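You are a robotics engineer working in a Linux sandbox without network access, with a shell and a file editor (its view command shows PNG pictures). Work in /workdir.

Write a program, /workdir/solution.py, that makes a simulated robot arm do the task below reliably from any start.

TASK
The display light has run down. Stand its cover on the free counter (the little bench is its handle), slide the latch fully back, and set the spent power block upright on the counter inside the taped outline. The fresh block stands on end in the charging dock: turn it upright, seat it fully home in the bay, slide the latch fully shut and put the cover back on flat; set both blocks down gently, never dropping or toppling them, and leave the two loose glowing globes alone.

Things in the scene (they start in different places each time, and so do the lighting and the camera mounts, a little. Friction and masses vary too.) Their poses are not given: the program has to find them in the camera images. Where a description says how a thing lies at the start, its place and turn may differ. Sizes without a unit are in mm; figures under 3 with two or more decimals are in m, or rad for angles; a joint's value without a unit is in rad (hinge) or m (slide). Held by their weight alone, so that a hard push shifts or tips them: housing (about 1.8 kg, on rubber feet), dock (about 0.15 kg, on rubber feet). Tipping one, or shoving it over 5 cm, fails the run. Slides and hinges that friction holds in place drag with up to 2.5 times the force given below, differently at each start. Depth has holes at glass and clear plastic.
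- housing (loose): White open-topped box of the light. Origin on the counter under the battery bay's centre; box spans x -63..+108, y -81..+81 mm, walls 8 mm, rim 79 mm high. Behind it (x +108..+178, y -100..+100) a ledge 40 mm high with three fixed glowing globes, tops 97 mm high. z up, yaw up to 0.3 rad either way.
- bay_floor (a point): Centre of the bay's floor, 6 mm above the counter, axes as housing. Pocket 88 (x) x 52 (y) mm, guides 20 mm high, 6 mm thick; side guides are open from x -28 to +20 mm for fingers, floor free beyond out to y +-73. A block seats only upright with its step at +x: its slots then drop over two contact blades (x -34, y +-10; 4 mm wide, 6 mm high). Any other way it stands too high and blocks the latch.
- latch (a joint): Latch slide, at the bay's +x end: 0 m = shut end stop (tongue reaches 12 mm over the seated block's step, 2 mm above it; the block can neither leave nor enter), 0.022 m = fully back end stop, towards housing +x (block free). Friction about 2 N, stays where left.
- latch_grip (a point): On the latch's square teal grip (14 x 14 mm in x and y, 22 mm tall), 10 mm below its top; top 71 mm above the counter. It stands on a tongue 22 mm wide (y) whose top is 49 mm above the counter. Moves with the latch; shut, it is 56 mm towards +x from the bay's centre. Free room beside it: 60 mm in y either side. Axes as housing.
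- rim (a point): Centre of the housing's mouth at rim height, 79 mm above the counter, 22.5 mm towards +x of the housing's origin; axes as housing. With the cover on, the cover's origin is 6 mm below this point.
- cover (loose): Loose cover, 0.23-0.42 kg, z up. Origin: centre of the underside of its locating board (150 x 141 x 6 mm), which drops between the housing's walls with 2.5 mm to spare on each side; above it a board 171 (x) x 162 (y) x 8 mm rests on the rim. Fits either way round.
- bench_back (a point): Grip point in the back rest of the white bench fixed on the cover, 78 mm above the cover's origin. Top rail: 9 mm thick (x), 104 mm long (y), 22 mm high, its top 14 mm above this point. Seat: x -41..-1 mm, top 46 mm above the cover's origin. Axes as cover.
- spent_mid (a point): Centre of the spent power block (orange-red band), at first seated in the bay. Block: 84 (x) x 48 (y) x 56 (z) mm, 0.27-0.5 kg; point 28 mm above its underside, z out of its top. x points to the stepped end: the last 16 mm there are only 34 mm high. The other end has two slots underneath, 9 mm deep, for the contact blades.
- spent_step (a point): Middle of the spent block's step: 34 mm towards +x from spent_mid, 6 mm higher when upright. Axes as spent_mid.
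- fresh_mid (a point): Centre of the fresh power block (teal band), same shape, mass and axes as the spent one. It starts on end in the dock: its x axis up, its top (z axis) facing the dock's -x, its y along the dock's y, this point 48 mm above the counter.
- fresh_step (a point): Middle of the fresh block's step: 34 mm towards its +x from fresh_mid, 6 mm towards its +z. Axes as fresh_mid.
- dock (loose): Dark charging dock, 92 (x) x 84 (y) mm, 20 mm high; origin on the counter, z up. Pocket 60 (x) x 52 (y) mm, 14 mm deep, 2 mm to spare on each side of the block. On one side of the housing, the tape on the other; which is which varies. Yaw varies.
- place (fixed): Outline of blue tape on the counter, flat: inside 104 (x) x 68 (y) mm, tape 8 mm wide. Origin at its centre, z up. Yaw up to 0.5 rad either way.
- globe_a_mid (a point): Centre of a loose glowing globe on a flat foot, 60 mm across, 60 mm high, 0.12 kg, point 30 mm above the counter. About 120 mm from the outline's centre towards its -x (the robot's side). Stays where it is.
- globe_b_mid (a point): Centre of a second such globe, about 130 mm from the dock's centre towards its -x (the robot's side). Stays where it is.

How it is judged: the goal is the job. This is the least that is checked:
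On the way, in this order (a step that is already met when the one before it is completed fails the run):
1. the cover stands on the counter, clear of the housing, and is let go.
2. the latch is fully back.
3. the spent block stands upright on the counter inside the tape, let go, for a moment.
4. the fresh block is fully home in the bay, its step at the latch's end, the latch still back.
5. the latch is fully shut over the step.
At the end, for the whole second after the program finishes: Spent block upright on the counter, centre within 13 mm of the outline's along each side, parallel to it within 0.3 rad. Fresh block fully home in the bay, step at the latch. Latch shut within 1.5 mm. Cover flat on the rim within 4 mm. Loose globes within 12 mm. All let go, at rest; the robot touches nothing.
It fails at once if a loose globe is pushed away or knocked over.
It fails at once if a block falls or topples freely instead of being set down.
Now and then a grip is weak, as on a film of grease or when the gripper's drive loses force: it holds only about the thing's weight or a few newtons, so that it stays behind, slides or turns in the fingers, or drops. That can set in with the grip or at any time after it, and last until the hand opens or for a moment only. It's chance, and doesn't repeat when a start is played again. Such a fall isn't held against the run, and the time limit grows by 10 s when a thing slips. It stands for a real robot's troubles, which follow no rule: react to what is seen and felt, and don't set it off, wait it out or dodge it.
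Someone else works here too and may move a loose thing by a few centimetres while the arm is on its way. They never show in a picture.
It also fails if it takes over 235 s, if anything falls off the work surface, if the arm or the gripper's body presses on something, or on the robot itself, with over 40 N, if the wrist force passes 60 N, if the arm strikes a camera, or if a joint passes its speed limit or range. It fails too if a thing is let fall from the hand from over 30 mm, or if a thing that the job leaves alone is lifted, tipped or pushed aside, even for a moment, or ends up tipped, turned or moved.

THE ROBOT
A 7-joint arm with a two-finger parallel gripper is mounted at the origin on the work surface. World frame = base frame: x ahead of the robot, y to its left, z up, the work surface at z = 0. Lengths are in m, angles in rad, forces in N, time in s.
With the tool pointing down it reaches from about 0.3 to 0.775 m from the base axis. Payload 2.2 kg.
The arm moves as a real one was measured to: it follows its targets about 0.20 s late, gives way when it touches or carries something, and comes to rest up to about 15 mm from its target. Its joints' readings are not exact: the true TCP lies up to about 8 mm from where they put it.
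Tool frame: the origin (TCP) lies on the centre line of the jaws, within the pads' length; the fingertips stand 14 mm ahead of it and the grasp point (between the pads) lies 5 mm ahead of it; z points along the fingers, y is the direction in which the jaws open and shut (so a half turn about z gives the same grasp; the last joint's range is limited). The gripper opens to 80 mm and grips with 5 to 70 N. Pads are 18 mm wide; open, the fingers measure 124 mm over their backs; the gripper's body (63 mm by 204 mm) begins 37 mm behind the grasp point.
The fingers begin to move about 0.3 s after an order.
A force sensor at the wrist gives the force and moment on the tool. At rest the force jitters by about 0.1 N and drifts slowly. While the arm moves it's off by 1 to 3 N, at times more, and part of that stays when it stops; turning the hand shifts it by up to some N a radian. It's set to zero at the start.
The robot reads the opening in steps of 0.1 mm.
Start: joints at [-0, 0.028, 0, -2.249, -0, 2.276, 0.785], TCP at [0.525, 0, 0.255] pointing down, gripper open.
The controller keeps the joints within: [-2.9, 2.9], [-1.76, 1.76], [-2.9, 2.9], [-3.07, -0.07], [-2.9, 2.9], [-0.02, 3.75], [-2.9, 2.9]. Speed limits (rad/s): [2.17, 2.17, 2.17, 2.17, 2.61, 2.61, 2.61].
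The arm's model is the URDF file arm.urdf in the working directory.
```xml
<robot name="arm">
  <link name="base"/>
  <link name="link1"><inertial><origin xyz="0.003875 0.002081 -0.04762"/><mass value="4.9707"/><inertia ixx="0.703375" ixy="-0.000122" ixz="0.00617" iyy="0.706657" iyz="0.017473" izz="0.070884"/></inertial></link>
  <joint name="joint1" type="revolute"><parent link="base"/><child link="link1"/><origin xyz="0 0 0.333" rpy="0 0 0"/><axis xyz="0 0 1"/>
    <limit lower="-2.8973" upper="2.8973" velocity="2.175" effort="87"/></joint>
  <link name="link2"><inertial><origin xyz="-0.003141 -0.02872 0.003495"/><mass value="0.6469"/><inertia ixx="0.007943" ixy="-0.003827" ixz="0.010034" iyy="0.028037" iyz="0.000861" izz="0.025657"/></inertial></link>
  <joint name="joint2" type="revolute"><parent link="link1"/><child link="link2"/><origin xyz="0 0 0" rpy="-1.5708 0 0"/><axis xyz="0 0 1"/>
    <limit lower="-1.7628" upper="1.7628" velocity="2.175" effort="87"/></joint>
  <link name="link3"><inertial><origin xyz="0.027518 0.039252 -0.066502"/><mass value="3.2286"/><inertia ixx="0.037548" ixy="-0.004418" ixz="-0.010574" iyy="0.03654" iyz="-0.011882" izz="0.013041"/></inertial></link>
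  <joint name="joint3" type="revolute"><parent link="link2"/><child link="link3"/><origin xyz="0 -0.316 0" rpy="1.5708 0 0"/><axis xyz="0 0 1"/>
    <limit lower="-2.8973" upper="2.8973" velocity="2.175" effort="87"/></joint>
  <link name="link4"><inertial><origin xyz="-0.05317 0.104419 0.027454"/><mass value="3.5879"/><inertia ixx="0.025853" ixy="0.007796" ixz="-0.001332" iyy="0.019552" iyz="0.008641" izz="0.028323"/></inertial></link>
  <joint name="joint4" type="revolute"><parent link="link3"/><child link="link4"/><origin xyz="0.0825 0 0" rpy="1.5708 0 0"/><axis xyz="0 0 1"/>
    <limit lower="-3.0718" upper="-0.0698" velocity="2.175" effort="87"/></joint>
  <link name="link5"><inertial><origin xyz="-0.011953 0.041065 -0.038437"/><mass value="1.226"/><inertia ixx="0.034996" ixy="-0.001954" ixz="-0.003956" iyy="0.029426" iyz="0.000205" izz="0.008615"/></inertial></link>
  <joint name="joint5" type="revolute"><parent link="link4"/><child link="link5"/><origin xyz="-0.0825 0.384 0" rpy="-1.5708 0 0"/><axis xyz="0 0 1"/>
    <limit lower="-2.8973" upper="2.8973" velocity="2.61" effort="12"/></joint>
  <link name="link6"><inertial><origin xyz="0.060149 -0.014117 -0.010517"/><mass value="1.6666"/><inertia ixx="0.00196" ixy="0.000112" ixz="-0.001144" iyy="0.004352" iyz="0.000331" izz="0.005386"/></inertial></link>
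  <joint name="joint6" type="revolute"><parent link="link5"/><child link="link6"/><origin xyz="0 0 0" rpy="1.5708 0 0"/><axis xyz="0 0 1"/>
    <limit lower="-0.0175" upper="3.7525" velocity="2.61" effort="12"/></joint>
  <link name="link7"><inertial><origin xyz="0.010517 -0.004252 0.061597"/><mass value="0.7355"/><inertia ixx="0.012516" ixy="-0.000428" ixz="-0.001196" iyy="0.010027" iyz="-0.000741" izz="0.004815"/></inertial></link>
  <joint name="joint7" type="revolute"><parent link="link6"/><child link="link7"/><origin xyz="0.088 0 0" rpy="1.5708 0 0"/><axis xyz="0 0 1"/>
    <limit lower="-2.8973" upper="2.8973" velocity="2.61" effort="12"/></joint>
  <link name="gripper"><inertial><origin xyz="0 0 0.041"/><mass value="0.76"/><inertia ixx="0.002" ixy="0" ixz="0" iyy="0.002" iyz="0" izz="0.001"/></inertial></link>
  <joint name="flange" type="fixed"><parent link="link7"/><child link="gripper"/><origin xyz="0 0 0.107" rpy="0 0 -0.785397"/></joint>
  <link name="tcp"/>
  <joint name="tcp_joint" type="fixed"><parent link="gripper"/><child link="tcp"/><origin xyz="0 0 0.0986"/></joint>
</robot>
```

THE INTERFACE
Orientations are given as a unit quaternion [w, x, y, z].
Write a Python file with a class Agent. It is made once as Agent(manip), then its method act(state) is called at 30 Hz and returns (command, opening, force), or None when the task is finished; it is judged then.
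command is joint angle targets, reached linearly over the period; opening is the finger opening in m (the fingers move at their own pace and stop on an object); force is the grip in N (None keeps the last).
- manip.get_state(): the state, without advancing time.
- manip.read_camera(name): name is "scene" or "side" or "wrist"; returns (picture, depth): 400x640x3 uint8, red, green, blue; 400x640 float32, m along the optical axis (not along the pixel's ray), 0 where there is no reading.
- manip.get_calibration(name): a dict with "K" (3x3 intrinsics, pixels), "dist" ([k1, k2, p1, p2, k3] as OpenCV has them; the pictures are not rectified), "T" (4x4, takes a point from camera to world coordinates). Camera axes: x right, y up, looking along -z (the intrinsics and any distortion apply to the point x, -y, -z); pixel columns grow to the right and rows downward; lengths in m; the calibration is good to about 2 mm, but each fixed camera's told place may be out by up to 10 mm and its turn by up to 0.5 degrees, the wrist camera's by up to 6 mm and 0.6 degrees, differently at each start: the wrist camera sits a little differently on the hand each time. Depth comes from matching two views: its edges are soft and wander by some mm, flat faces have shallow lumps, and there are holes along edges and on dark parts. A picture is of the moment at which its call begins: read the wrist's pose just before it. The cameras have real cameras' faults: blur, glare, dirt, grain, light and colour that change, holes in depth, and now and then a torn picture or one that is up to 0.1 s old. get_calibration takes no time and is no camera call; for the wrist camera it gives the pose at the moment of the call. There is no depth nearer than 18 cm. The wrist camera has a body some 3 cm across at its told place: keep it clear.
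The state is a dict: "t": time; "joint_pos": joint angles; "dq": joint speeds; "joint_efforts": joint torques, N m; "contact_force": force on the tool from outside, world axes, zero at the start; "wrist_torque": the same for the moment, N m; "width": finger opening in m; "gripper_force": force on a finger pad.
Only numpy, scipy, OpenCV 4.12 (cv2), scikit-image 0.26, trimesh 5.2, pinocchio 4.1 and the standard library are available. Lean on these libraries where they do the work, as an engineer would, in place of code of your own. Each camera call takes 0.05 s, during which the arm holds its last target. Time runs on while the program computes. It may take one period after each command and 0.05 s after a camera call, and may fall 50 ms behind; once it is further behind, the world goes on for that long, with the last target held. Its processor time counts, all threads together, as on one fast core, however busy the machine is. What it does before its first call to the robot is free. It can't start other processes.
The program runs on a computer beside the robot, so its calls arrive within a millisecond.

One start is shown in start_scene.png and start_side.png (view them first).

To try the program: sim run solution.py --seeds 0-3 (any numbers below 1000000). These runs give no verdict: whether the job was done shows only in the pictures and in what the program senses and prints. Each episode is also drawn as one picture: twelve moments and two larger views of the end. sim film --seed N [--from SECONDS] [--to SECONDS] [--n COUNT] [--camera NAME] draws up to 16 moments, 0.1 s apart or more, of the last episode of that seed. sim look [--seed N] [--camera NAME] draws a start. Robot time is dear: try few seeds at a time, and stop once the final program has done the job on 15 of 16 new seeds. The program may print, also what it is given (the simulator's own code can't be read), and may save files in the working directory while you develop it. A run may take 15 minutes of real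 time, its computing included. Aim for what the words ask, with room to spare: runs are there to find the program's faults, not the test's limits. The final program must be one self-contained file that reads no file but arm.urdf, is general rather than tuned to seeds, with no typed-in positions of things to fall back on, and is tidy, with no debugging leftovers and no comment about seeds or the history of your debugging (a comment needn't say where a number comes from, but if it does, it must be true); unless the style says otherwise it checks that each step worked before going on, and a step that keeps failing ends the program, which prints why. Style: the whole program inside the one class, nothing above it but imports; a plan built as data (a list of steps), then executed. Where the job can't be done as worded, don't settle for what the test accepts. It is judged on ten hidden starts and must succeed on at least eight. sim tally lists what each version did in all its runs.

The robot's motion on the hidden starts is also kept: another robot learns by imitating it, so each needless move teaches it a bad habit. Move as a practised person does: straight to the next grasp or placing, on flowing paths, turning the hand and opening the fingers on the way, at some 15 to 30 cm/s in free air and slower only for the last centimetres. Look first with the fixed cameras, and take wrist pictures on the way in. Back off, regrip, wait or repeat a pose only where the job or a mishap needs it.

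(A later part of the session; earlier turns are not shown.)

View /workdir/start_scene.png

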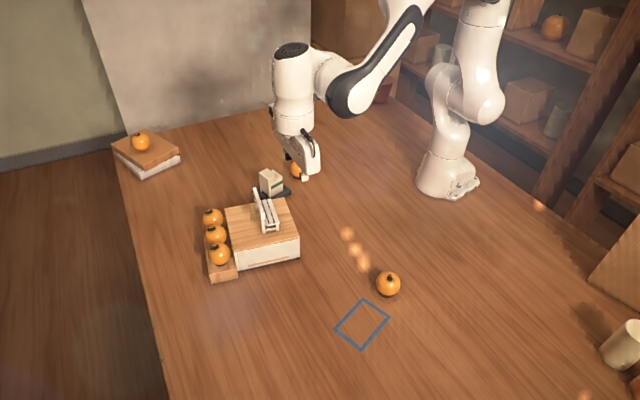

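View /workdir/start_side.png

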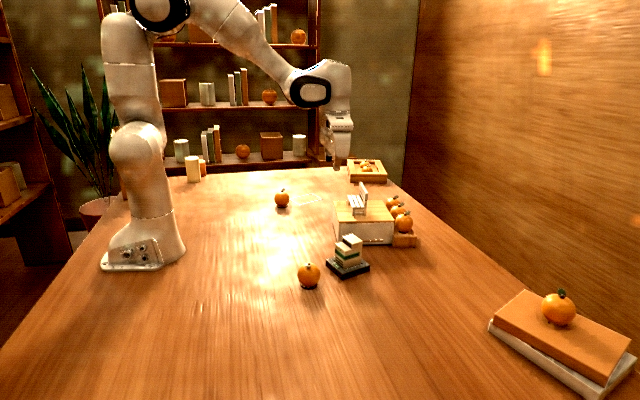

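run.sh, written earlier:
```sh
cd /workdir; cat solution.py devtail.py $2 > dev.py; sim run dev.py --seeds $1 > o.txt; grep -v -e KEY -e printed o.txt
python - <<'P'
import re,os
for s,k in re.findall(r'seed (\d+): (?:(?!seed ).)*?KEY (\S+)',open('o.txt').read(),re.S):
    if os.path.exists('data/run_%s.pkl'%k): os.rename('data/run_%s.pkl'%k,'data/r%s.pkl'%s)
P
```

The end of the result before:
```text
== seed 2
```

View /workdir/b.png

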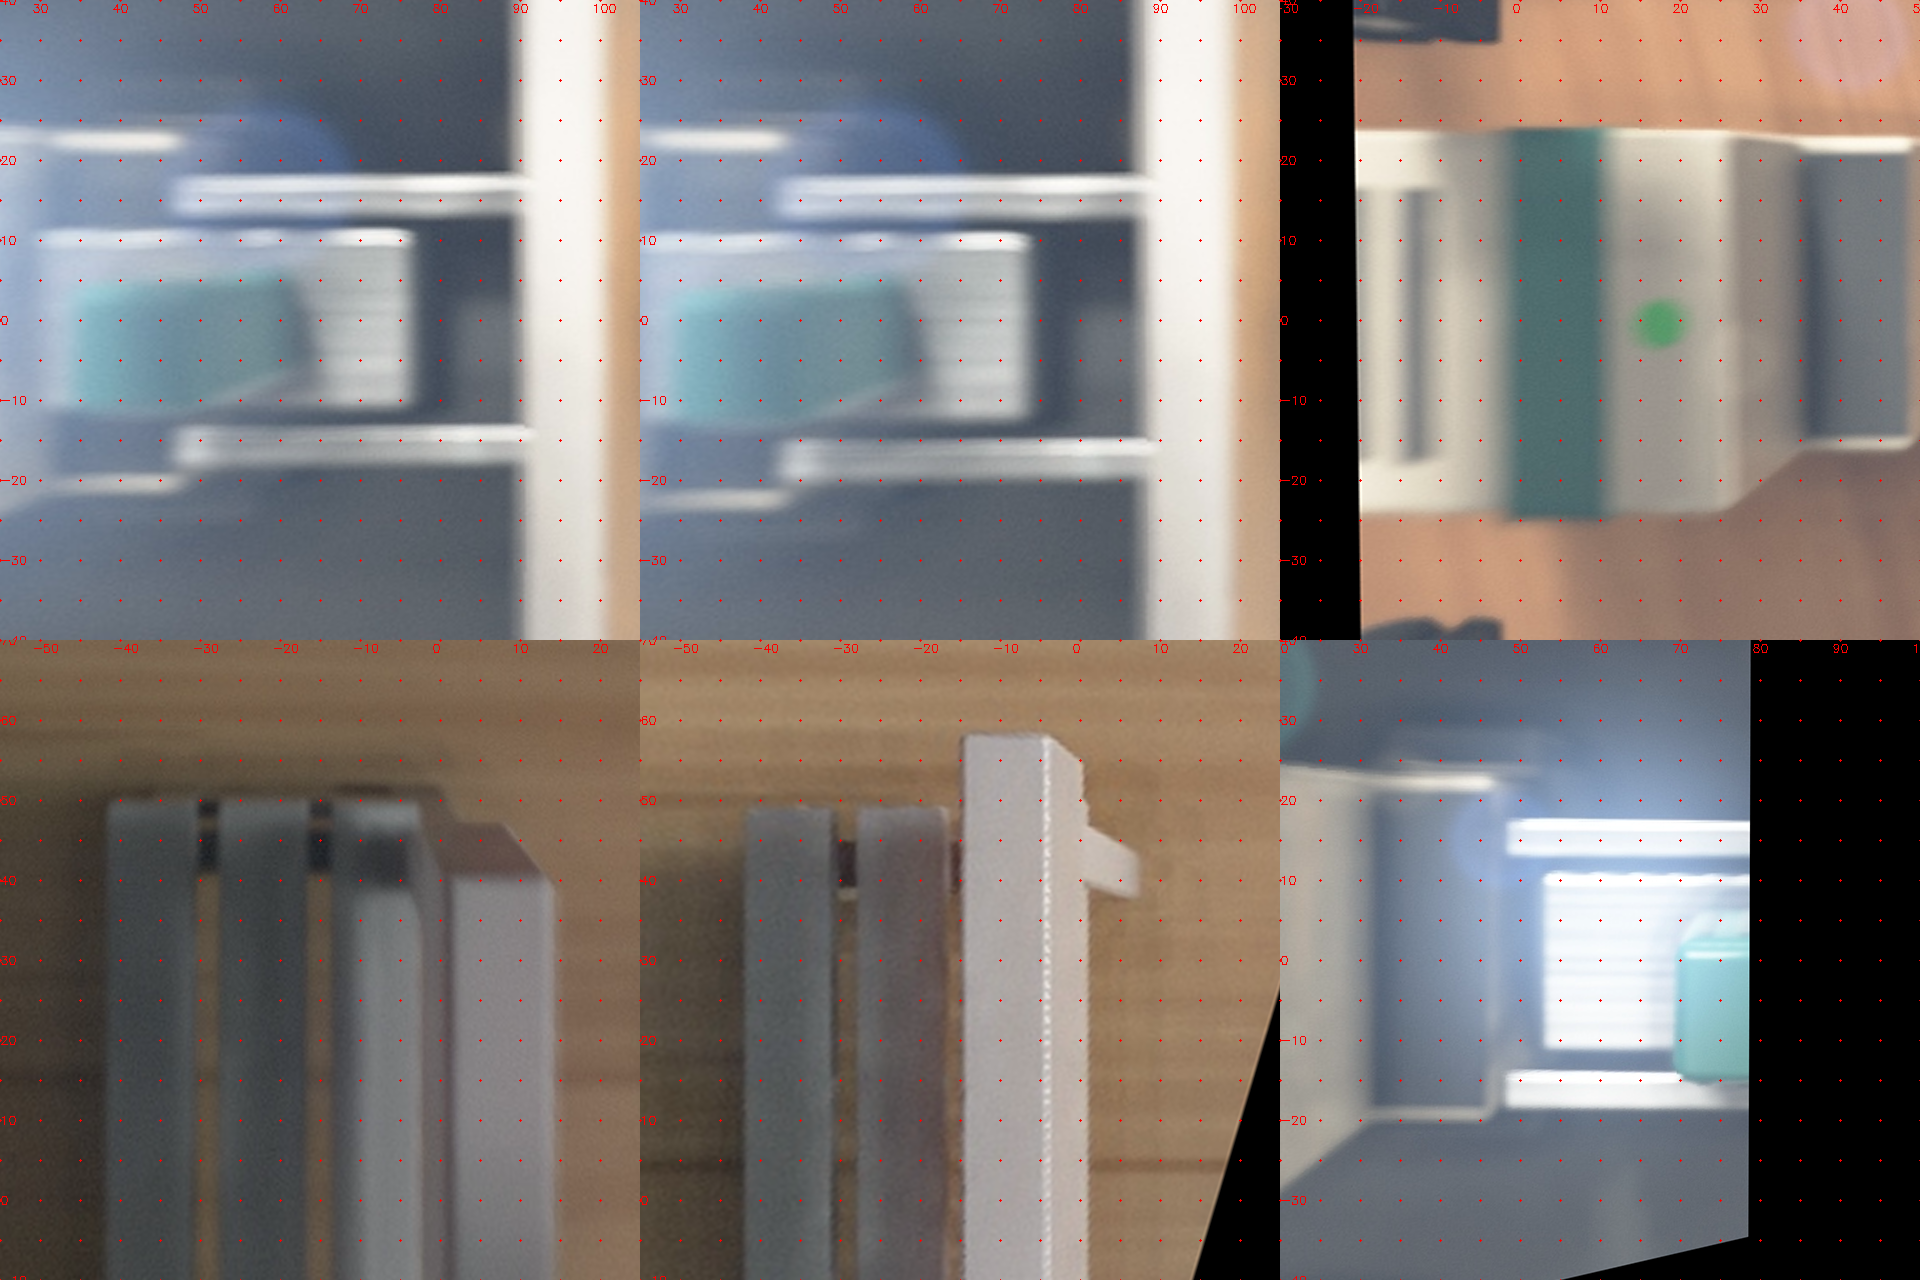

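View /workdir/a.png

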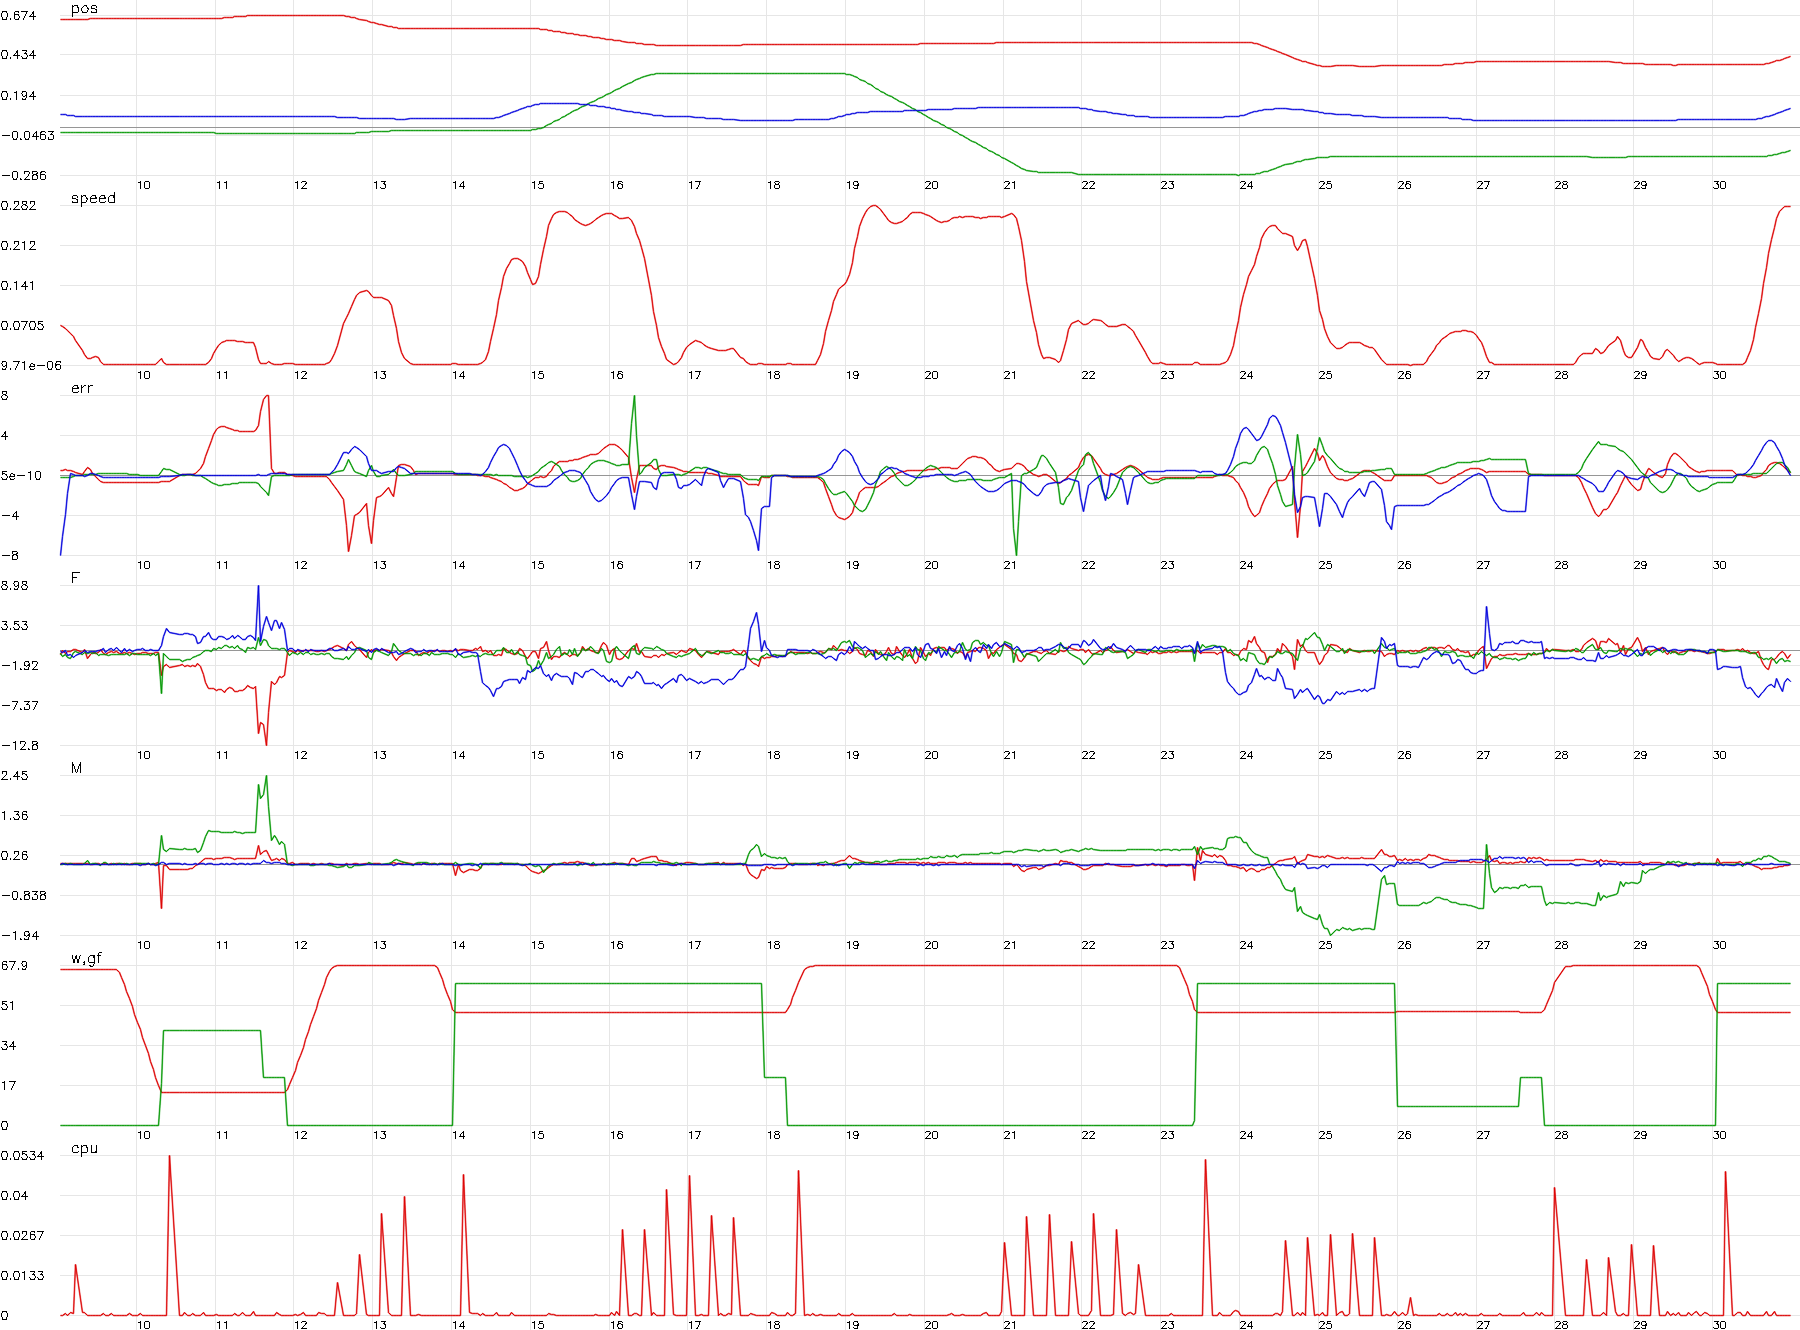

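```bash
cd /workdir; python - <<'E'
import pickle,numpy as np
from solution import Agent
A=Agent(None);L=pickle.load(open('data/r2.pkl','rb'))
for x in L['ticks'][::4]:
    if 25.6<x[0]['t']<28.2: print(round(x[0]['t'],2),A.to_vector(x[3]).round(4))
print([f['parts'] for f in L['fits'] if f['pic'] in(46,47)])
from ed import *
edit(("""    BLOCK = [(-42, 26, -24, 24, -28, 28, 0), (26, 42, -24, 24, -28, 6, 0)]""",
"""    BLOCK = [(-42, 26, -24, 24, -28, 28, 0), (26, 42, -24, 24, -28, 6, 0),
             (-1, 11, -24, 24, 27, 28.3, 0), (25, 42, -22, 22, 5, 6.3, 0)]"""),
("""(113, 173, 36, 96, 37, 97, 30)],""","""(113, 173, 36, 96, 37, 97, 30), (47, 101, -17.5, -13.5, 46, 49, 0),
                    (47, 101, 13.5, 17.5, 46, 49, 0)],"""),
("(30, 70, -11, 11, 42, 49, 0)","(30, 76, -11, 11, 48.6, 49, 0)"),
("""(-41, -30, -50, 50, 43, 46, 0), (-26.5, -15.5, -50, 50, 43, 46, 0),
                  (-12, -1, -50, 50, 43, 46, 0)],""","""(-41.5, -30.5, -49.5, 49.5, 45.6, 46, 0), (-27.5, -16.5, -49.5, 49.5, 45.6, 46, 0)],"""),
("""        self.latch_to_check, self.latch_doubts = None, 0
""","""        self.variance = dict.fromkeys(self.SHAPES, 0.006 ** 2)
        self.origin = None  # of the thing last picked: its pose, its support, the hand's pose
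"""),
("seen as the hand leaves it, is","seen from the block beside it, is"),
("0.26, 0.12, 0.03, 1.3","0.26, 0.12, 0.028, 1.3"),
("""        if self.calibrating:
            self.level_wrist(depth, 0.01)
        hand, jacobian = self.kinematics(self.state["joint_pos"] + self.joint_offset)
""","""        joints = self.state["joint_pos"] - self.BLUR_LAG * self.state["dq"]
        if self.calibrating:
            self.level_wrist(joints, depth, 0.01)
        hand, jacobian = self.kinematics(joints + self.joint_offset)
"""),
("self.level_wrist(depths[-1], 0.0005)",'self.level_wrist(self.state["joint_pos"], depths[-1], 0.0005)'),
("def level_wrist(self, depth,","def level_wrist(self, joints, depth,"),("self.shutter_joints(depth) +","joints +"),
("PERIOD, LAG = 1 / 30, 0.135","PERIOD, LAG = 1 / 30, 0.135\n    BLUR_LAG = 0.03  # a picture taken in motion shows the scene of about this long ago"),
("""        return points[keep], np.cross(first, second)[keep], np.where(facing[keep] == 1, 1, 0.3)
""","""        points, directions = points[keep], np.cross(first, second)[keep]
        sight = (points - eye) / np.linalg.norm(points - eye, axis=1, keepdims=True)
        weights = np.linalg.norm(np.cross(sight, directions), axis=1)
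        return points, directions, weights, facing[keep] == 2
"""),
('''"""Points on the parts' edges that the camera sees, their directions and their weights."""''','''"""Points on the parts' visible edges: place, direction, weight, whether on a crease."""'''),
("""        yield from self.lower(lambda: spot @ hand_at(1))
        self.squeeze = 8
        yield from self.wait(0.2)
""","""        yield from self.lower(lambda: spot @ hand_at(1))
        self.squeeze = 12
"""),
("""        self.held = name
        yield from self.release("counter")""","""        self.held = name
        yield from self.release("counter", 0.005)"""),
("moved > 0.005:\n                self.relocate(name, found)","moved > (0.005 if name == \"housing\" else 0.012):\n                self.relocate(name, found)\n                self.variance[name] = 0.004 ** 2"),
)
method('shutter_joints','')
method('slide_latch','''
    def slide_latch(self, position):
        yield from self.reach("latch", self.pose(0.056, 0, 0.0625) @ self.DOWN, 0.04)
        calm = self.wrench(4)[:3]
        yield from self.close("latch", 0.014, 40)
        start, axis = self.hand(), self.at["housing"][:3, 0]
        sign = 1 if position == self.LATCH_BACK else -1
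        travel = abs(position - self.latch_position())

        def stopped():
            return sign * (calm - self.wrench(2)[:3]) @ axis > 7.5

        stops = [(self.pose(*(sign * axis * way)) @ start, speed)
                 for way, speed in ((travel, 0.05), (travel + 0.016, 0.025))]
        felt = yield from self.move(stops, until=stopped)
        went = sign * (self.hand() - start)[:3, 3] @ axis
        self.hold_here()
        self.at["latch"] = self.at["housing"] @ self.pose(
            position - sign * np.clip(travel - went, 0, travel))
        yield from self.open(0.068 if sign > 0 else 0.045, 0.02)
        view = self.wrist_view()
        if sign < 0:
            self.see("housing", view)
            self.see_latch(view)
        if not felt or abs(self.latch_position() - position) > 0.003:
            raise self.Mishap("the latch did not reach its end stop")
        self.at["latch"] = self.at["housing"] @ self.pose(position)
''')
method('recover','''
    def recover(self):
        """Empty the hand, and find again whatever has slipped or moved."""
        yield from self.wait(self.LAG)
        self.hold_here()
        yield from self.wait(0.2)
        if self.held and not self.grip_lost():
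            yield from self.set_aside()
            return
        self.held = None
        yield from self.open(0.068, 0.05)
        lost = [name for name in self.LOOSE if name not in self.rests_on]
        for name in lost:
            yield from self.search(name)
        if not lost:
            clear = self.route(self.target, 0.02)[-1][0]
            yield from self.withdraw((clear - self.target)[2, 3])
            self.survey(self.at)
''')
method('pick','''
    def pick(self, name, grasp):
        width = 0.009 if name == "cover" else 2 * self.BLOCK_HALF[np.abs(grasp[:3, 1]).argmax()]
        jaws = grasp[:3, 1]
        opening = 0.04 if name == "cover" else width + 0.02
        if name != "cover" and not self.is_level(self.at[name]):
            level = self.levelled(name)
            level[2, 3] = self.at[name][2, 3]
            grasp, opening = np.linalg.inv(self.at[name]) @ level @ grasp, 0.08
        yield from self.reach(name, grasp, opening)
        yield from self.close(name, width, 60)
        view = self.wrist_view()
        if name == "spent" and self.rests_on[name] == "housing":
            self.see_latch(view)
            if self.latch_position() < self.LATCH_BACK - 0.003:
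                raise self.LatchAstray("the latch is not fully back")
        grip = np.linalg.inv(self.hand()) @ self.at[name]
        grip[:3] = self.turn_onto(grip[:3, :3] @ jaws, [0, 1, 0]) @ grip[:3]
        grip[1, 3] = 0
        self.origin = (self.at[name], self.rests_on.pop(name), self.hand())
        self.held, self.grip, self.held_width = name, grip, self.state["width"]
        self.see_grip(view)
''')
method('reach','''
    def reach(self, name, grasp, opening):
        """Bring the open hand to a grasp: straight if it is in line with it, else from above."""
        def goal():
            return self.at[name] @ grasp

        inside = np.linalg.inv(goal()) @ self.target
        sideways = abs(inside[1, 3]) + 0.03 * np.arccos(min(inside[1, 1], 1))
        if sideways < 0.008 and abs(inside[0, 3]) < 0.1 and abs(inside[2, 3]) < 0.02:
            yield from self.open(max(opening, self.opening), opening - 0.025)
            yield from self.move([(goal(), self.NEAR)], goal, name, shut=True)
        else:
            self.opening = max(opening, self.opening)
            stops = self.route(goal(), 0.05)
            yield from self.move(stops + [(goal(), 0.07)], goal, name, len(stops),
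                                 opening=opening, shut=True)
''')
method('close','''
    def close(self, name, width, force):
        """Grip a thing, and meanwhile look round with the fixed cameras."""
        self.opening, self.squeeze, self.touching = 0.0, force, True
        if name == "latch" or self.calibrating:
            self.register_fixed()
        else:
            self.survey([other for other in self.at if self.base_of(other) != self.base_of(name)])
        widths = deque(maxlen=3)
        for _ in range(60):
            yield
            widths.append(self.state["width"])
            if len(widths) == 3 and np.ptp(widths) < 0.0003 and self.state["gripper_force"] > 0.5:
                break
        self.hold_here()
        if abs(self.state["width"] - width) > 0.004:
            raise self.Mishap("the fingers missed their grip")
''')
method('open','''
    def open(self, opening, enough):
        self.opening = opening
        for _ in range(45):
            if self.state["width"] > enough:
                return
            yield
''')
method('release','''
    def release(self, support, doubt=0.001):
        name, self.held = self.held, None
        self.at[name] = self.hand() @ self.grip
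        self.at[name] = self.levelled(name)
        if support != "counter":
            self.at[name][2, 3] = self.seat(name, support)[2, 3]
        self.variance[name] = doubt ** 2
        self.hold_here()
        yield from self.open(max(self.held_width + 0.02, 0.04), self.held_width + 0.004)
        if not any(self.see(name, self.wrist_view()) for _ in range(3)):
            raise self.Mishap(f"the {name} is not where it was let go")
        self.rests_on[name] = support
''')
method('lower','''
    def lower(self, goal, base=None):
        """Carry the held thing to above a goal for the hand, and go down until it touches."""
        guides = 0.02 if self.held == "fresh" and base == "housing" else 0.0
        stops = self.route(goal(), 0.05)
        if (stops[0][0] - self.target)[2, 3] > 0.012:
            stops.insert(0, (self.pose(z=0.012) @ self.target, 0.06))
        stops.append((self.pose(z=guides + 0.018) @ goal(), 0.1))
        return (yield from self.feel_down(stops, goal, base))
''')
method('feel_down','''
    def feel_down(self, stops, goal, base):
        """Pass the stops, sink until the held thing bears on something; return the added wrench."""
        calm = []

        def landed():
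            if len(calm) < 6:
                calm.append(self.wrench(2))
            push = self.wrench(2)[2] - np.median(calm, axis=0)[2]
            self.touching = push > 2
            return push > 4.5

        below = self.pose(z=-0.016) @ goal()
        yield from self.move(stops + [(below, self.SLOW)], goal, base, len(stops), landed)
        yield from self.wait(0.13)
        return self.wrench(4) - np.median(calm, axis=0)
''')
method('put_down','''
    def put_down(self, place, base=None):
        """Set the held thing on a place; if it catches on an edge, step away from that edge."""
        nudge = np.zeros(3)

        def goal():
            hand = self.pose(*nudge) @ place() @ np.linalg.inv(self.grip)
            if base and -hand[2, 2] < np.cos(0.15):
                raise self.Mishap(f"the {self.held} has turned in the fingers")
            return hand

        wrench = yield from self.lower(goal, base)
        for _ in range(7):
            height = (self.hand() - goal())[2, 3]
            if height < (0.0028 if base == "housing" else 0.012):
                return
            if base != "housing":
                break
            drop = self.SENSOR_HEIGHT + self.grip[2, 3] - self.boxes[self.held][0, 4]
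            lever = np.r_[[-wrench[4], wrench[3]] - drop * wrench[:2], 0]
            stops = [(self.pose(z=height + 0.007) @ goal(), 0.05)]
            nudge -= 0.0022 * lever / np.linalg.norm(lever)
            stops.append((self.pose(z=height + 0.007) @ goal(), 0.01))
            wrench = yield from self.feel_down(stops, goal, base)
        raise self.Mishap("it stands too high")
''')
method('set_aside','''
    def set_aside(self):
        """Let go of the held thing where it came from, or else on the free counter."""
        name, (_, _, hand) = self.held, self.origin
        if np.linalg.norm((hand - self.hand())[:2, 3]) < 0.02 and self.is_level(self.origin[0]):
            calm = self.wrench(4)[2]
            above = self.pose(z=(self.hand() - hand)[2, 3]) @ hand
            yield from self.move([(above, 0.05), (hand, 0.04)],
                                 until=lambda: self.wrench(2)[2] - calm > 8)
            yield from self.wait(self.LAG)
            self.held = None
            self.hold_here()
            yield from self.open(self.held_width + 0.02, self.held_width + 0.012)
            yield from self.search(name)
        else:
            self.see_grip(self.wrist_view())
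            self.at[name] = self.hand() @ self.grip
            spot = self.free_spot(name, self.levelled(name), (0, -0.7, 0.7, -1.5, 1.5))
            yield from self.put_down(lambda: spot)
            yield from self.release("counter")
''')
method('search','''
    def search(self, name):
        """Find a thing that left the fingers: where it was picked, or however it lies now."""
        last = self.at[name]
        self.at[name], support, _ = self.origin
        self.variance[name] = 0.004 ** 2
        if self.see(name, self.wrist_view(), 0.55):
            self.rests_on[name] = support
            return
        yield from self.withdraw(max(0.27 - self.target[2, 3], 0.01))
        others = [other for other in self.at if other != name]
        for look in range(2):
            view = self.wrist_view()
            clouds = self.fixed_clouds() + [self.cloud("wrist", view["eye"], view["depth"])]
            points = self.unexplained(np.vstack([cloud for _, cloud in clouds]), others)
            points = points[(self.clutter[self.cells(points)] == 0)
                            & (np.linalg.norm(points[:, :2] - last[:2, 3], axis=1) < 0.25)]
            size = 0.15 if name == "cover" else 0.07
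            centre = self.densest(points, size)
            points = points[np.linalg.norm(points[:, :2] - centre, axis=1) < size]
            if len(points) < 30:
                raise self.Mishap(f"the {name} is nowhere to be seen")
            if look or np.linalg.norm(centre - self.target[:2, 3]) < 0.04:
                break
            yield from self.move([(self.pose(*(centre - self.target[:2, 3])) @ self.target, 0.2)])
            yield from self.wait(2 * self.LAG)

        top = np.percentile(points[:, 2], 99)
        if name == "cover":
            yaw = np.arctan2(last[1, 0], last[0, 0])
            starts = [self.pose(*centre, max(top - 0.092, 0), yaw + turn, pitch, roll)
                      for turn, pitch, roll in product((0, -0.4, 0.4), repeat=3)]
        else:
            upper = points[points[:, 2] > top - 0.008, :2].astype(np.float32)
            yaw = np.radians(cv2.minAreaRect(upper)[2])
            starts = [self.pose(*centre, yaw=yaw) @ self.screw(np.r_[0, 0, 0, turn])
                      for turn in Rotation.create_group("O").as_rotvec()]
            for start in starts:
                start[2, 3] = top - np.abs(start[2, :3]) @ self.BLOCK_HALF
        self.at[name], share = self.fit_depth(name, starts, clouds + 2 * clouds[2:], others, range(6))
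        if share < 0.5:
            raise self.Mishap(f"the {name} cannot be made out")
        if name == "cover" and self.at[name][2, 2] < 0.7:
            raise self.Mishap("the cover has fallen over")
        if self.is_level(self.at[name]):
            self.at[name][:3, :3] = self.levelled(name)[:3, :3]
        self.see(name, view)
        self.rests_on[name] = "housing" if self.is_seated(name, "housing") else "counter"
''')
method('move','''
    def move(self, stops, goal=None, watched=None, gate=0, until=None, opening=None, shut=False):
        """Flow through the (pose, speed) stops; return whether until() ended the move.

        The path follows goal() as pictures of the watched and the held thing come in. The hand
        passes stop number `gate` only while they are recognised, and until() counts from there.
        The fingers go to `opening` on the way and, with `shut`, begin to close on arrival.
        """
        path, times = self.timed_path(stops)
        start, first_grip, calm = self.target, self.grip, self.wrench(6)[:3]
        planned = self.to_vector(goal()) if goal else None
        gate_time = times[gate] if gate else 0.0
        wanted, eased, shift = np.zeros((3, 6))
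        clock, rate, misses, seen = 0.0, 1.0, 0, not gate
        now, last_picture = self.state["t"] - self.PERIOD, self.state["t"]
        lifting = bool(goal and self.held and np.allclose(start, self.origin[2], atol=0.003))
        while clock < times[-1]:
            if self.picture_next:
                self.picture_next = False
                closing_in = gate and not lifting and clock > gate_time - 0.6
                recognised = self.watch(None if lifting else watched, closing_in and not seen)
                if lifting and np.linalg.norm((self.grip - first_grip)[:3, 3]) > 0.004:
                    raise self.Mishap(f"the {self.held} slides in the fingers")
                if closing_in:
                    misses = 0 if recognised else misses + 1
                    seen = recognised or (seen and misses < 2)
                    if misses in (3, 6) and watched:
                        self.survey([watched])
                    if misses > 8:
                        raise self.Mishap(f"the {watched or self.held} is not to be seen")
                last_picture, lifting = self.state["t"], False
            step, now = min(self.state["t"] - now, 0.1), self.state["t"]
            if goal:
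                wanted = self.to_vector(goal()) - planned
                self.touching &= clock < 0.3
            blend, limit = 1 - np.exp(-step / 0.09), np.repeat([self.NEAR, 0.8], 3) * step
            eased = eased + np.clip(blend * (wanted - eased), -limit, limit)
            shift = shift + blend * (eased - shift)
            behind = self.size(wanted - shift)
            if gate and clock > gate_time + 0.25 and behind > 0.012:
                raise self.Mishap(f"the {watched or self.held} has moved")
            halt = gate and clock > gate_time - 0.1 and (behind > 0.006 or not seen)
            rate = np.clip(rate + (-step if halt else step) / 0.3, 0, 1)
            clock += rate * step
            self.target = self.to_pose(path(min(clock, times[-1])) + shift)

            if opening and clock > times[1] + 0.1:
                self.opening = opening
            if shut and seen and clock > times[-1] - 0.22:
                self.opening = 0.0
            if self.held and self.grip_lost():
                raise self.Mishap(f"the {self.held} slipped from the fingers")
            if np.linalg.norm(self.wrench(2)[:3] - calm) > 22:
                self.hold_here()
                raise self.Mishap("the hand ran into something")
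            if until and clock > gate_time and until():
                return True
            if lifting:
                self.picture_next = (self.hand() - start)[2, 3] > 0.007
            elif goal and now - last_picture > 0.19 and not self.touching:
                self.picture_next = np.linalg.norm((goal() - self.hand())[:2, 3]) < 0.06
            yield
        self.picture_next = False
        return False
''')
method('hold_here','''
    def hold_here(self):
        """Make the hand's present pose its target."""
        self.target = self.last_target = self.hand()
        self.joints = self.state["joint_pos"] + self.joint_offset
        self.trail = deque([(self.state["t"] - k * self.PERIOD, self.joints) for k in (6, 1)],
                           maxlen=8)
        self.picture_next = False
''')
method('watch','''
    def watch(self, name, decisive):
        """Take a picture on the way; return whether it showed the held and the watched thing."""
        view = self.wrist_view()
        seen = not self.held or self.see_grip(view)
        if name and self.held != "cover":
            return self.see(name, view) and seen
        if name and decisive:  # the cover hides the housing from the wrist camera
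            self.survey([name])
        return seen
''')
method('see','''
    def see(self, name, view, needed=0.0):
        """Refine the pose of a resting thing; return whether it was recognised."""
        base = self.base_of(name)
        if base != "housing" or name == "cover":
            parts = [name]
        else:
            parts = [part for part in self.group(base) if part != "latch" or self.held]
        frame = self.pose(*self.at[parts[0]][:3, 3])
        change, quality = self.fit_edges(view, {part: self.at[part] for part in parts}, frame,
                                         (0, 1, 5), [0.02, 0.02, 0.001, 1e-4, 1e-4, 0.2])
        if quality <= needed or abs(change[2]) > 0.005:
            return False
        change[2:5] = 0
        noise = (0.0005 / quality ** 2) ** 2 + (0.025 * view["speed"]) ** 2
        variance = self.variance[base] + 0.0004 ** 2
        if self.size(change) ** 2 > 9 * (variance + noise):
            if view["speed"] > 0.05:
                return False
            variance = self.size(change) ** 2
        gain = variance / (variance + noise)
        self.variance[base] = (1 - gain) * variance
        self.relocate(base, frame @ self.screw(gain * change) @ np.linalg.inv(frame) @ self.at[base])
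        return True
''')
method('see_grip','''
    def see_grip(self, view):
        """Follow the held thing if it slides or turns in the hand; return whether it was seen."""
        hand, spread = view["hand"], [0.004, 0.001, 0.004, 0.002, 0.05, 0.01]
        for turns, needed in (([0], 0.0), (np.linspace(-0.9, 0.9, 10), 0.5)):
            grips = [self.pose(pitch=turn) @ self.grip for turn in turns]
            fits = [self.fit_edges(view, {self.held: hand @ grip}, hand, (0, 2, 4), spread)
                    for grip in grips]
            grip, (change, quality) = max(zip(grips, fits), key=lambda pair: pair[1][1])
            if quality > needed:
                if needed or (self.size(change) > 0.003 and quality > 0.45):
                    self.grip = self.screw(change * [1, 0, 1, 0, 1, 0]) @ grip
                return True
        return False
''')
method('check_latch','''
    def see_latch(self, view):
        """Correct the latch's believed position if the picture clearly shows another."""
        frame = self.at["latch"] @ self.pose(0.056, 0, 0.05)
        change, quality = self.fit_edges(view, {"latch": self.at["latch"]}, frame, (0,),
                                         [0.02, 0.002, 0.0003, 1e-4, 1e-4, 0.01])
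        if quality > 0.45 and abs(change[0]) > 0.003:
            position = np.clip(self.latch_position() + change[0], self.LATCH_SHUT, self.LATCH_BACK)
            self.at["latch"] = self.at["housing"] @ self.pose(position)
''')
method('fit_edges','''
    def fit_edges(self, view, parts, frame, searched, spread):
        """The motion in a frame that lays the parts' edges on the picture's, and its quality.

        The `searched` freedoms are tried on a grid; then all six are refined, held back by their
        spreads. The quality is the share of edges matched in the worst direction, 0 for no match.
        """
        edges = self.visible_edges(view, parts)
        edges = [column[::len(column) // 200 + 1] for column in edges]
        points, directions, weights, _ = edges
        if weights.sum() < 8:
            return np.zeros(6), 0.0
        searched, reach = list(searched), 90
        strength, slopes = self.edge_profiles(view, points, directions, frame, reach)
        faint = np.clip(2.5 * np.percentile(strength[:, reach - 25:reach + 25], 35), 0.015, 0.06)
        peaks = strength * (strength == ndimage.maximum_filter1d(strength, 5, axis=1))
        peaks = peaks ** 2 / (peaks ** 2 + (1.5 * faint) ** 2)
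        bump = -(np.arange(-7, 8)[None] / 7.0) ** 2
        reward = ndimage.grey_dilation(peaks, structure=bump) * weights[:, None]
        ticks = [np.arange(-9, 10) * 0.002 if k < 3 else np.arange(-4, 5) * 0.03 for k in searched]
        grid = np.stack(np.meshgrid(*ticks), -1).reshape(-1, len(searched))
        index = (grid @ slopes[:, searched].T + reach + 0.5).astype(int).clip(0, 2 * reach)
        best = np.zeros(6)
        best[searched] = grid[reward[np.arange(len(points)), index].sum(1).argmax()]

        change, quality, share = self.refine_edges(view, edges, frame, np.zeros(6), faint,
                                                   searched, spread)
        if best.any():
            far, far_quality, far_share = self.refine_edges(view, edges, frame, best, faint,
                                                            searched, spread)
            if far_quality > max(quality + 0.1, 0.4) and far_share > share:
                return far, far_quality
        return change, quality if quality > 0.2 and share > 0.55 else 0.0

    def refine_edges(self, view, edges, frame, change, faint, searched, spread):
        """Robust least squares on the nearest edges: the motion, the worst and the mean share."""
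        points, directions, weights, crease = edges
        rows, prior = np.arange(len(points)), np.diag(1 / np.square(spread))
        start = change
        for reach in (8, 5, 4):
            moved = frame @ self.screw(change) @ np.linalg.inv(frame)
            strength, slopes = self.edge_profiles(view, self.apply(moved, points),
                                                  directions @ moved[:3, :3].T, frame, reach)
            peak = strength[:, 1:-1].argmax(1) + 1
            left, top, right = (strength[rows, peak + k] for k in (-1, 0, 1))
            found = (top >= left) & (top >= right) & (top > faint)
            offset = peak - reach + found * (right - left) / (2 * abs(2 * top - left - right) + 1e-6)
            update = np.zeros(6)
            for _ in range(4):
                miss = offset - slopes @ update
                trust = 0.2 * weights * found / (1 + (miss / (0.4 * reach)) ** 2) ** 2
                update = np.linalg.solve(slopes.T * trust @ slopes + prior,
                                         slopes.T * trust @ offset - prior @ (change - start))
            change = change + update
        matched = found & (np.abs(offset - slopes @ update) < 2.5)
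        weights = weights * np.where(crease & ~matched, 0.3, 1)  # a crease need not show
        slopes = (slopes * np.repeat([1, 25], 3))[:, searched] / 3000
        worst = eigh(slopes.T * (weights * matched) @ slopes,
                     slopes.T * weights @ slopes + 0.3 * np.eye(len(searched)), eigvals_only=True)[0]
        return change, worst, np.average(matched, weights=weights)
''')
method('register_fixed','''
    def register_fixed(self):
        """Shift the fixed cameras so that they see the housing where the hand has found it."""
        middle = np.array([0.04, 0, 0])
        for camera, cloud in zip(self.FIXED_CAMERAS, self.fixed_clouds()):
            found, share = self.fit_depth("housing", [self.at["housing"]], [cloud], self.at)
            error = self.apply(self.at["housing"], middle) - self.apply(found, middle)
            if share > 0.6 and np.linalg.norm(error) < 0.03:
                self.cameras[camera] = self.pose(*error) @ self.cameras[camera]
                for name in ("dock", "tape", "globe_a", "globe_b") if self.calibrating else ():
                    self.relocate(name, self.pose(*error / 2) @ self.at[name])
        self.calibrating = False
''')
edit(("""        bases = [self.rests_on[name] if self.rests_on.get(name) in ("housing", "dock") else name
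                 for name in names if name not in ("tape", self.held)]
""","""        bases = [self.base_of(name) for name in names if name not in ("tape", self.held)]
"""),
("    def group(self, name):","""    def base_of(self, name):
        return self.rests_on[name] if self.rests_on.get(name) in ("housing", "dock") else name

    def group(self, name):"""),
("""    @staticmethod
    def up_axis(""",'''    @staticmethod
    def size(motion):
        """Roughly how far a shift and a turn move the points of a hand-sized thing."""
        return np.abs(motion * np.repeat([1, 0.06], 3)).max()

    @staticmethod
    def is_level(pose):
        return np.abs(pose[2, :3]).max() > np.cos(0.03)

    @staticmethod
    def up_axis('''),
("    TRIES = 2",'''    LOOSE = ("cover", "spent", "fresh")
    SENSOR_HEIGHT = 0.2  # of the wrist sensor's origin above the grasp point
    TRIES = 3'''))
E
bash run.sh 2-4; python show.py 2,3,4 e
```

```text
25.72 [ 0.368  -0.1771  0.0627  0.0685  0.8006 -0.006 ]
25.9 [ 0.3686 -0.1773  0.061   0.0728  0.8004 -0.003 ]
26.03 [ 0.3687 -0.1773  0.0609  0.0727  0.8003 -0.0031]
26.17 [ 0.3687 -0.1773  0.0609  0.0727  0.8003 -0.0031]
26.3 [ 0.3687 -0.1773  0.0609  0.0727  0.8003 -0.0031]
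26.43 [ 0.3694 -0.1775  0.0604  0.0728  0.8003 -0.004 ]
26.57 [ 0.3734 -0.1773  0.0581  0.074   0.8    -0.0058]
26.7 [ 0.3792 -0.177   0.0543  0.0721  0.8003 -0.0066]
26.83 [ 0.3853 -0.1766  0.0494  0.0702  0.8006 -0.0077]
26.97 [ 0.3909 -0.1762  0.0438  0.07    0.8016 -0.0086]
27.1 [ 0.3947 -0.1761  0.039   0.0695  0.802  -0.009 ]
27.23 [ 0.3957 -0.1761  0.0384  0.07    0.8021 -0.0077]
27.37 [ 0.3957 -0.1761  0.0383  0.0699  0.8021 -0.0077]
27.5 [ 0.3957 -0.1761  0.0383  0.07    0.8021 -0.0077]
27.63 [ 0.3957 -0.1761  0.0383  0.0699  0.8021 -0.0077]
27.77 [ 0.3957 -0.1761  0.0383  0.0698  0.8021 -0.0077]
27.9 [ 0.3957 -0.1761  0.0384  0.0698  0.802  -0.0078]
28.13 [ 0.3957 -0.1761  0.0384  0.0698  0.802  -0.0078]
[{'fresh': array([[ 0.8658167 , -0.07270127, -0.49505148,  0.36093232],
       [ 0.06519573,  0.99734498, -0.03244248, -0.17765697],
       [ 0.49609571, -0.004186  ,  0.86825775,  0.04738401],
       [ 0.        ,  0.        ,  0.        ,  1.        ]])}, {'fresh': array([[ 9.97153857e-01, -7.53935346e-02,  2.31930521e-19,
         3.89598044e-01],
       [ 7.53935346e-02,  9.97153857e-01,  5.29821263e-19,
        -1.76600645e-01],
       [ 9.64411885e-16, -4.56373749e-16,  1.00000000e+00,
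         2.80000000e-02],
       [ 0.00000000e+00,  0.00000000e+00,  0.00000000e+00,
         1.00000000e+00]])}]
seed 2: ran (64.3 s, 1.82 s of it while the program computed)
  peaks (forces smoothed over 0.04 s; joint_speed as a share of its limit): {'wrist_N': 14.07, 'joint_speed': 0.7}
    46.8 s, put the cover back: it does not sit right on the housing; trying again.
    52.4 s, put the cover back: the cover slides in the fingers; trying again.
    Giving up: could not put the cover back: it does not sit right on the housing.
    END 62.2
seed 3: ran (43.87 s, 0.57 s of it while the program computed)
  peaks (forces smoothed over 0.04 s; joint_speed as a share of its limit): {'wrist_N': 12.18, 'joint_speed': 0.67}
    END 42.3
seed 4: ran (7.11 s, 0.28 s of it while the program computed)
  peaks (forces smoothed over 0.04 s; joint_speed as a share of its limit): {'wrist_N': 15.26, 'joint_speed': 0.59}
    5.8 s, stand the cover on the counter: the hand ran into something; trying again.
    DEV ABORT
    END 5.8
seed 2 drawn, picture: /workdir/pics/film_25_2.png
seed 3 drawn, picture: /workdir/pics/film_25_3.png
seed 4 drawn, picture: /workdir/pics/film_25_4.png
3 run
== seed 2
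3.2 picked cover [ 0.5  0.  -0.3 -0.  -0.1 -0. ] 0.008664 59.97581720352173 [ 619.7  -21.3   73.     0.    -0.  -237.5]
6.0 landed cover [ 0.1 -0.4 -0.9 -2.8 -2.2 -1.5] [-1.79 -0.08  7.45 -0.08  0.56 -0.01]
6.4 released cover counter [ 420.2   35.5    0.    -0.     0.  -238.9]
10.9 latch 0.022 seat [ 618.5  -23.6   73.     0.    -0.  -234.3]
12.7 picked spent [ -0.3  -0.   -1.1   0.  -50.9  -0. ] 0.047652 59.98919606208801 [ 596.4  -18.7   34.     0.    -0.  -232.9]
16.4 landed spent [ 1.5  1.1 -1.   4.4 -4.7 -3. ] [-0.93 -0.81  7.77 -0.33  0.09 -0.04]
16.8 released spent tape [  1.6   1.5  -0.    0.   -0.  -11. ]
21.4 picked fresh [-0.  -0.  -0.5  0.  -1.1  0. ] 0.047652 59.9419766664505 [  519.2  -285.3    48.     58.8 -1570.     58.8]
24.1 landed fresh [ 0.9 -0.5 -0.2 -0.4 -0.2 -0.5] [-1.15  1.19  7.2   0.17  1.49 -0.16]
25.9 released fresh counter [ 379.8 -177.9   28.    -0.    -0.    97.4]
27.7 picked fresh [ 0.3  0.   0.3 -0.  -3.7 -0. ] 0.047652 59.99944567680359 [ 379.2 -176.8   28.    -0.    -0.    83.8]
31.6 landed fresh [ 0.5  0.1  0.2 -0.2 -1.  -1.3] [-2.64  1.04  7.56 -0.08  0.67 -0.06]
32.0 released fresh housing [ 0.9  0.5  0.  -0.  -0.  -9.2]
35.5 latch 0.0 seat [ 617.5  -33.3   73.     0.    -0.  -164.7]
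38.8 picked cover [-0.1  0.  -0.2 -0.  -1.6 -0. ] 0.008664 60.00047743320465 [ 420.    35.1    0.    -0.     0.  -240.3]
41.6 landed cover [ 0.7 -0.7  4.9 -4.5  0.7  2. ] [-2.32  0.63  7.92 -0.26  0.73 -0.07]
43.1 landed cover [ 0.   0.2  5.1 -0.8 -0.2  3.5] [-2.37  0.87  6.32 -0.22  0.56 -0.09]
44.6 landed cover [-0.2 -0.   4.7 -0.5 -0.2  1.2] [-0.54  0.23  6.43  0.01  0.56  0.  ]
46.3 landed cover [-0.3  0.5  0.   0.7 -0.3  1.5] [-4.16  0.3   8.6   0.02  0.87 -0.  ]
46.8 released cover housing [ 0.2  4.6  0.   0.  -0.   0.4]
51.8 picked cover [-0.7  0.  -0.1  0.  -2.   0. ] 0.008664 59.990190267562866 [ 617.9  -27.    72.9   -0.    -0.  -244.7]
55.5 picked cover [-0.   0.   0.3  0.  -1.7  0. ] 0.008664 59.993775486946106 [ 618.6  -27.1   72.9   -0.    -0.  -250.3]
57.2 landed cover [ 0.5  0.4  5.2 -0.2 -0.2 -1.5] [-1.85  0.22  6.12 -0.29  0.57 -0.09]
58.6 landed cover [-0.1  0.5  4.9  0.8 -0.1  1. ] [-2.43  0.7   6.13 -0.27  0.65 -0.11]
60.1 landed cover [-0.1 -0.2  4.2 -1.2 -0.5  2.8] [ 0.18  0.58  6.18  0.02  0.49 -0.04]
61.8 landed cover [-0.4  0.7 -0.2  1.2 -0.4  0.7] [-4.41  0.2   8.27  0.02  0.9  -0.01]
62.2 released cover housing [ 0.1  4.8  0.  -0.   0.   0.1]
== seed 3
3.5 picked cover [ 0.5  0.  -0.1 -0.  -0.7  0. ] 0.008664 59.985578656196594 [596.5 -50.5  73.    0.    0.   59.1]
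6.2 landed cover [-0.3 -0.9  0.2 -5.2  2.1  0.4] [-3.09  0.57  9.72  0.19  0.77  0.01]
6.7 released cover counter [390.9 -55.3  -0.    0.   -0.   62.1]
11.2 latch 0.022 seat [595.7 -49.9  73.    0.    0.   64.5]
13.0 picked spent [ 0.4 -0.  -0.1  0.   0.3  0. ] 0.047652 59.999815821647644 [573.3 -51.1  34.    0.    0.   63.3]
16.1 landed spent [ 1.5 -0.1 -0.3 -1.  -4.8  0.3] [-1.57  0.66  8.26  0.16  0.45 -0.  ]
16.6 released spent tape [ 0.8  0.1 -0.  -0.   0.  -2.2]
20.8 picked fresh [ 0.   0.  -0.5 -0.  -0.8  0. ] 0.047652 60.00050246715546 [  470.5   315.6    48.    297.  -1550.3   297. ]
23.6 landed fresh [ 1.6 -0.4 -0.4 -0.8 -0.8  3.4] [-0.99 -0.33  4.72 -0.38  1.06  0.  ]
25.4 released fresh counter [501.9 163.2  28.   -0.    0.  440.4]
27.1 picked fresh [-0.7 -0.   1.3 -0.  -6.5 -0. ] 0.047652 59.916958808898926 [500.9 165.   28.   -0.    0.  400. ]
30.7 landed fresh [ 0.6 -0.   0.4  0.3 -1.3 -0.6] [-2.3   0.46  4.93  0.01  0.5  -0.03]
31.2 released fresh housing [ 0.9  0.   0.   0.   0.  -1. ]
34.7 latch 0.0 seat [595.1 -48.4  73.    0.    0.   65.9]
37.9 picked cover [ 0.   0.  -0.2  0.  -1.2  0. ] 0.008664 59.9992436170578 [390.8 -55.3   0.    0.   -0.   62.2]
40.9 landed cover [ 0.2 -0.8 -0.2 -2.6 -1.3  0.6] [-2.95  0.64  7.67  0.06  0.76 -0.03]
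41.3 released cover housing [ 0.8 -0.3  0.  -0.  -0.  -0.2]
== seed 4
3.2 picked cover [ 0.2  0.   0.1  0.  -1.6 -0. ] 0.008664 60.000101923942566 [ 595.5  -41.9   73.     0.    -0.  -235.3]
```

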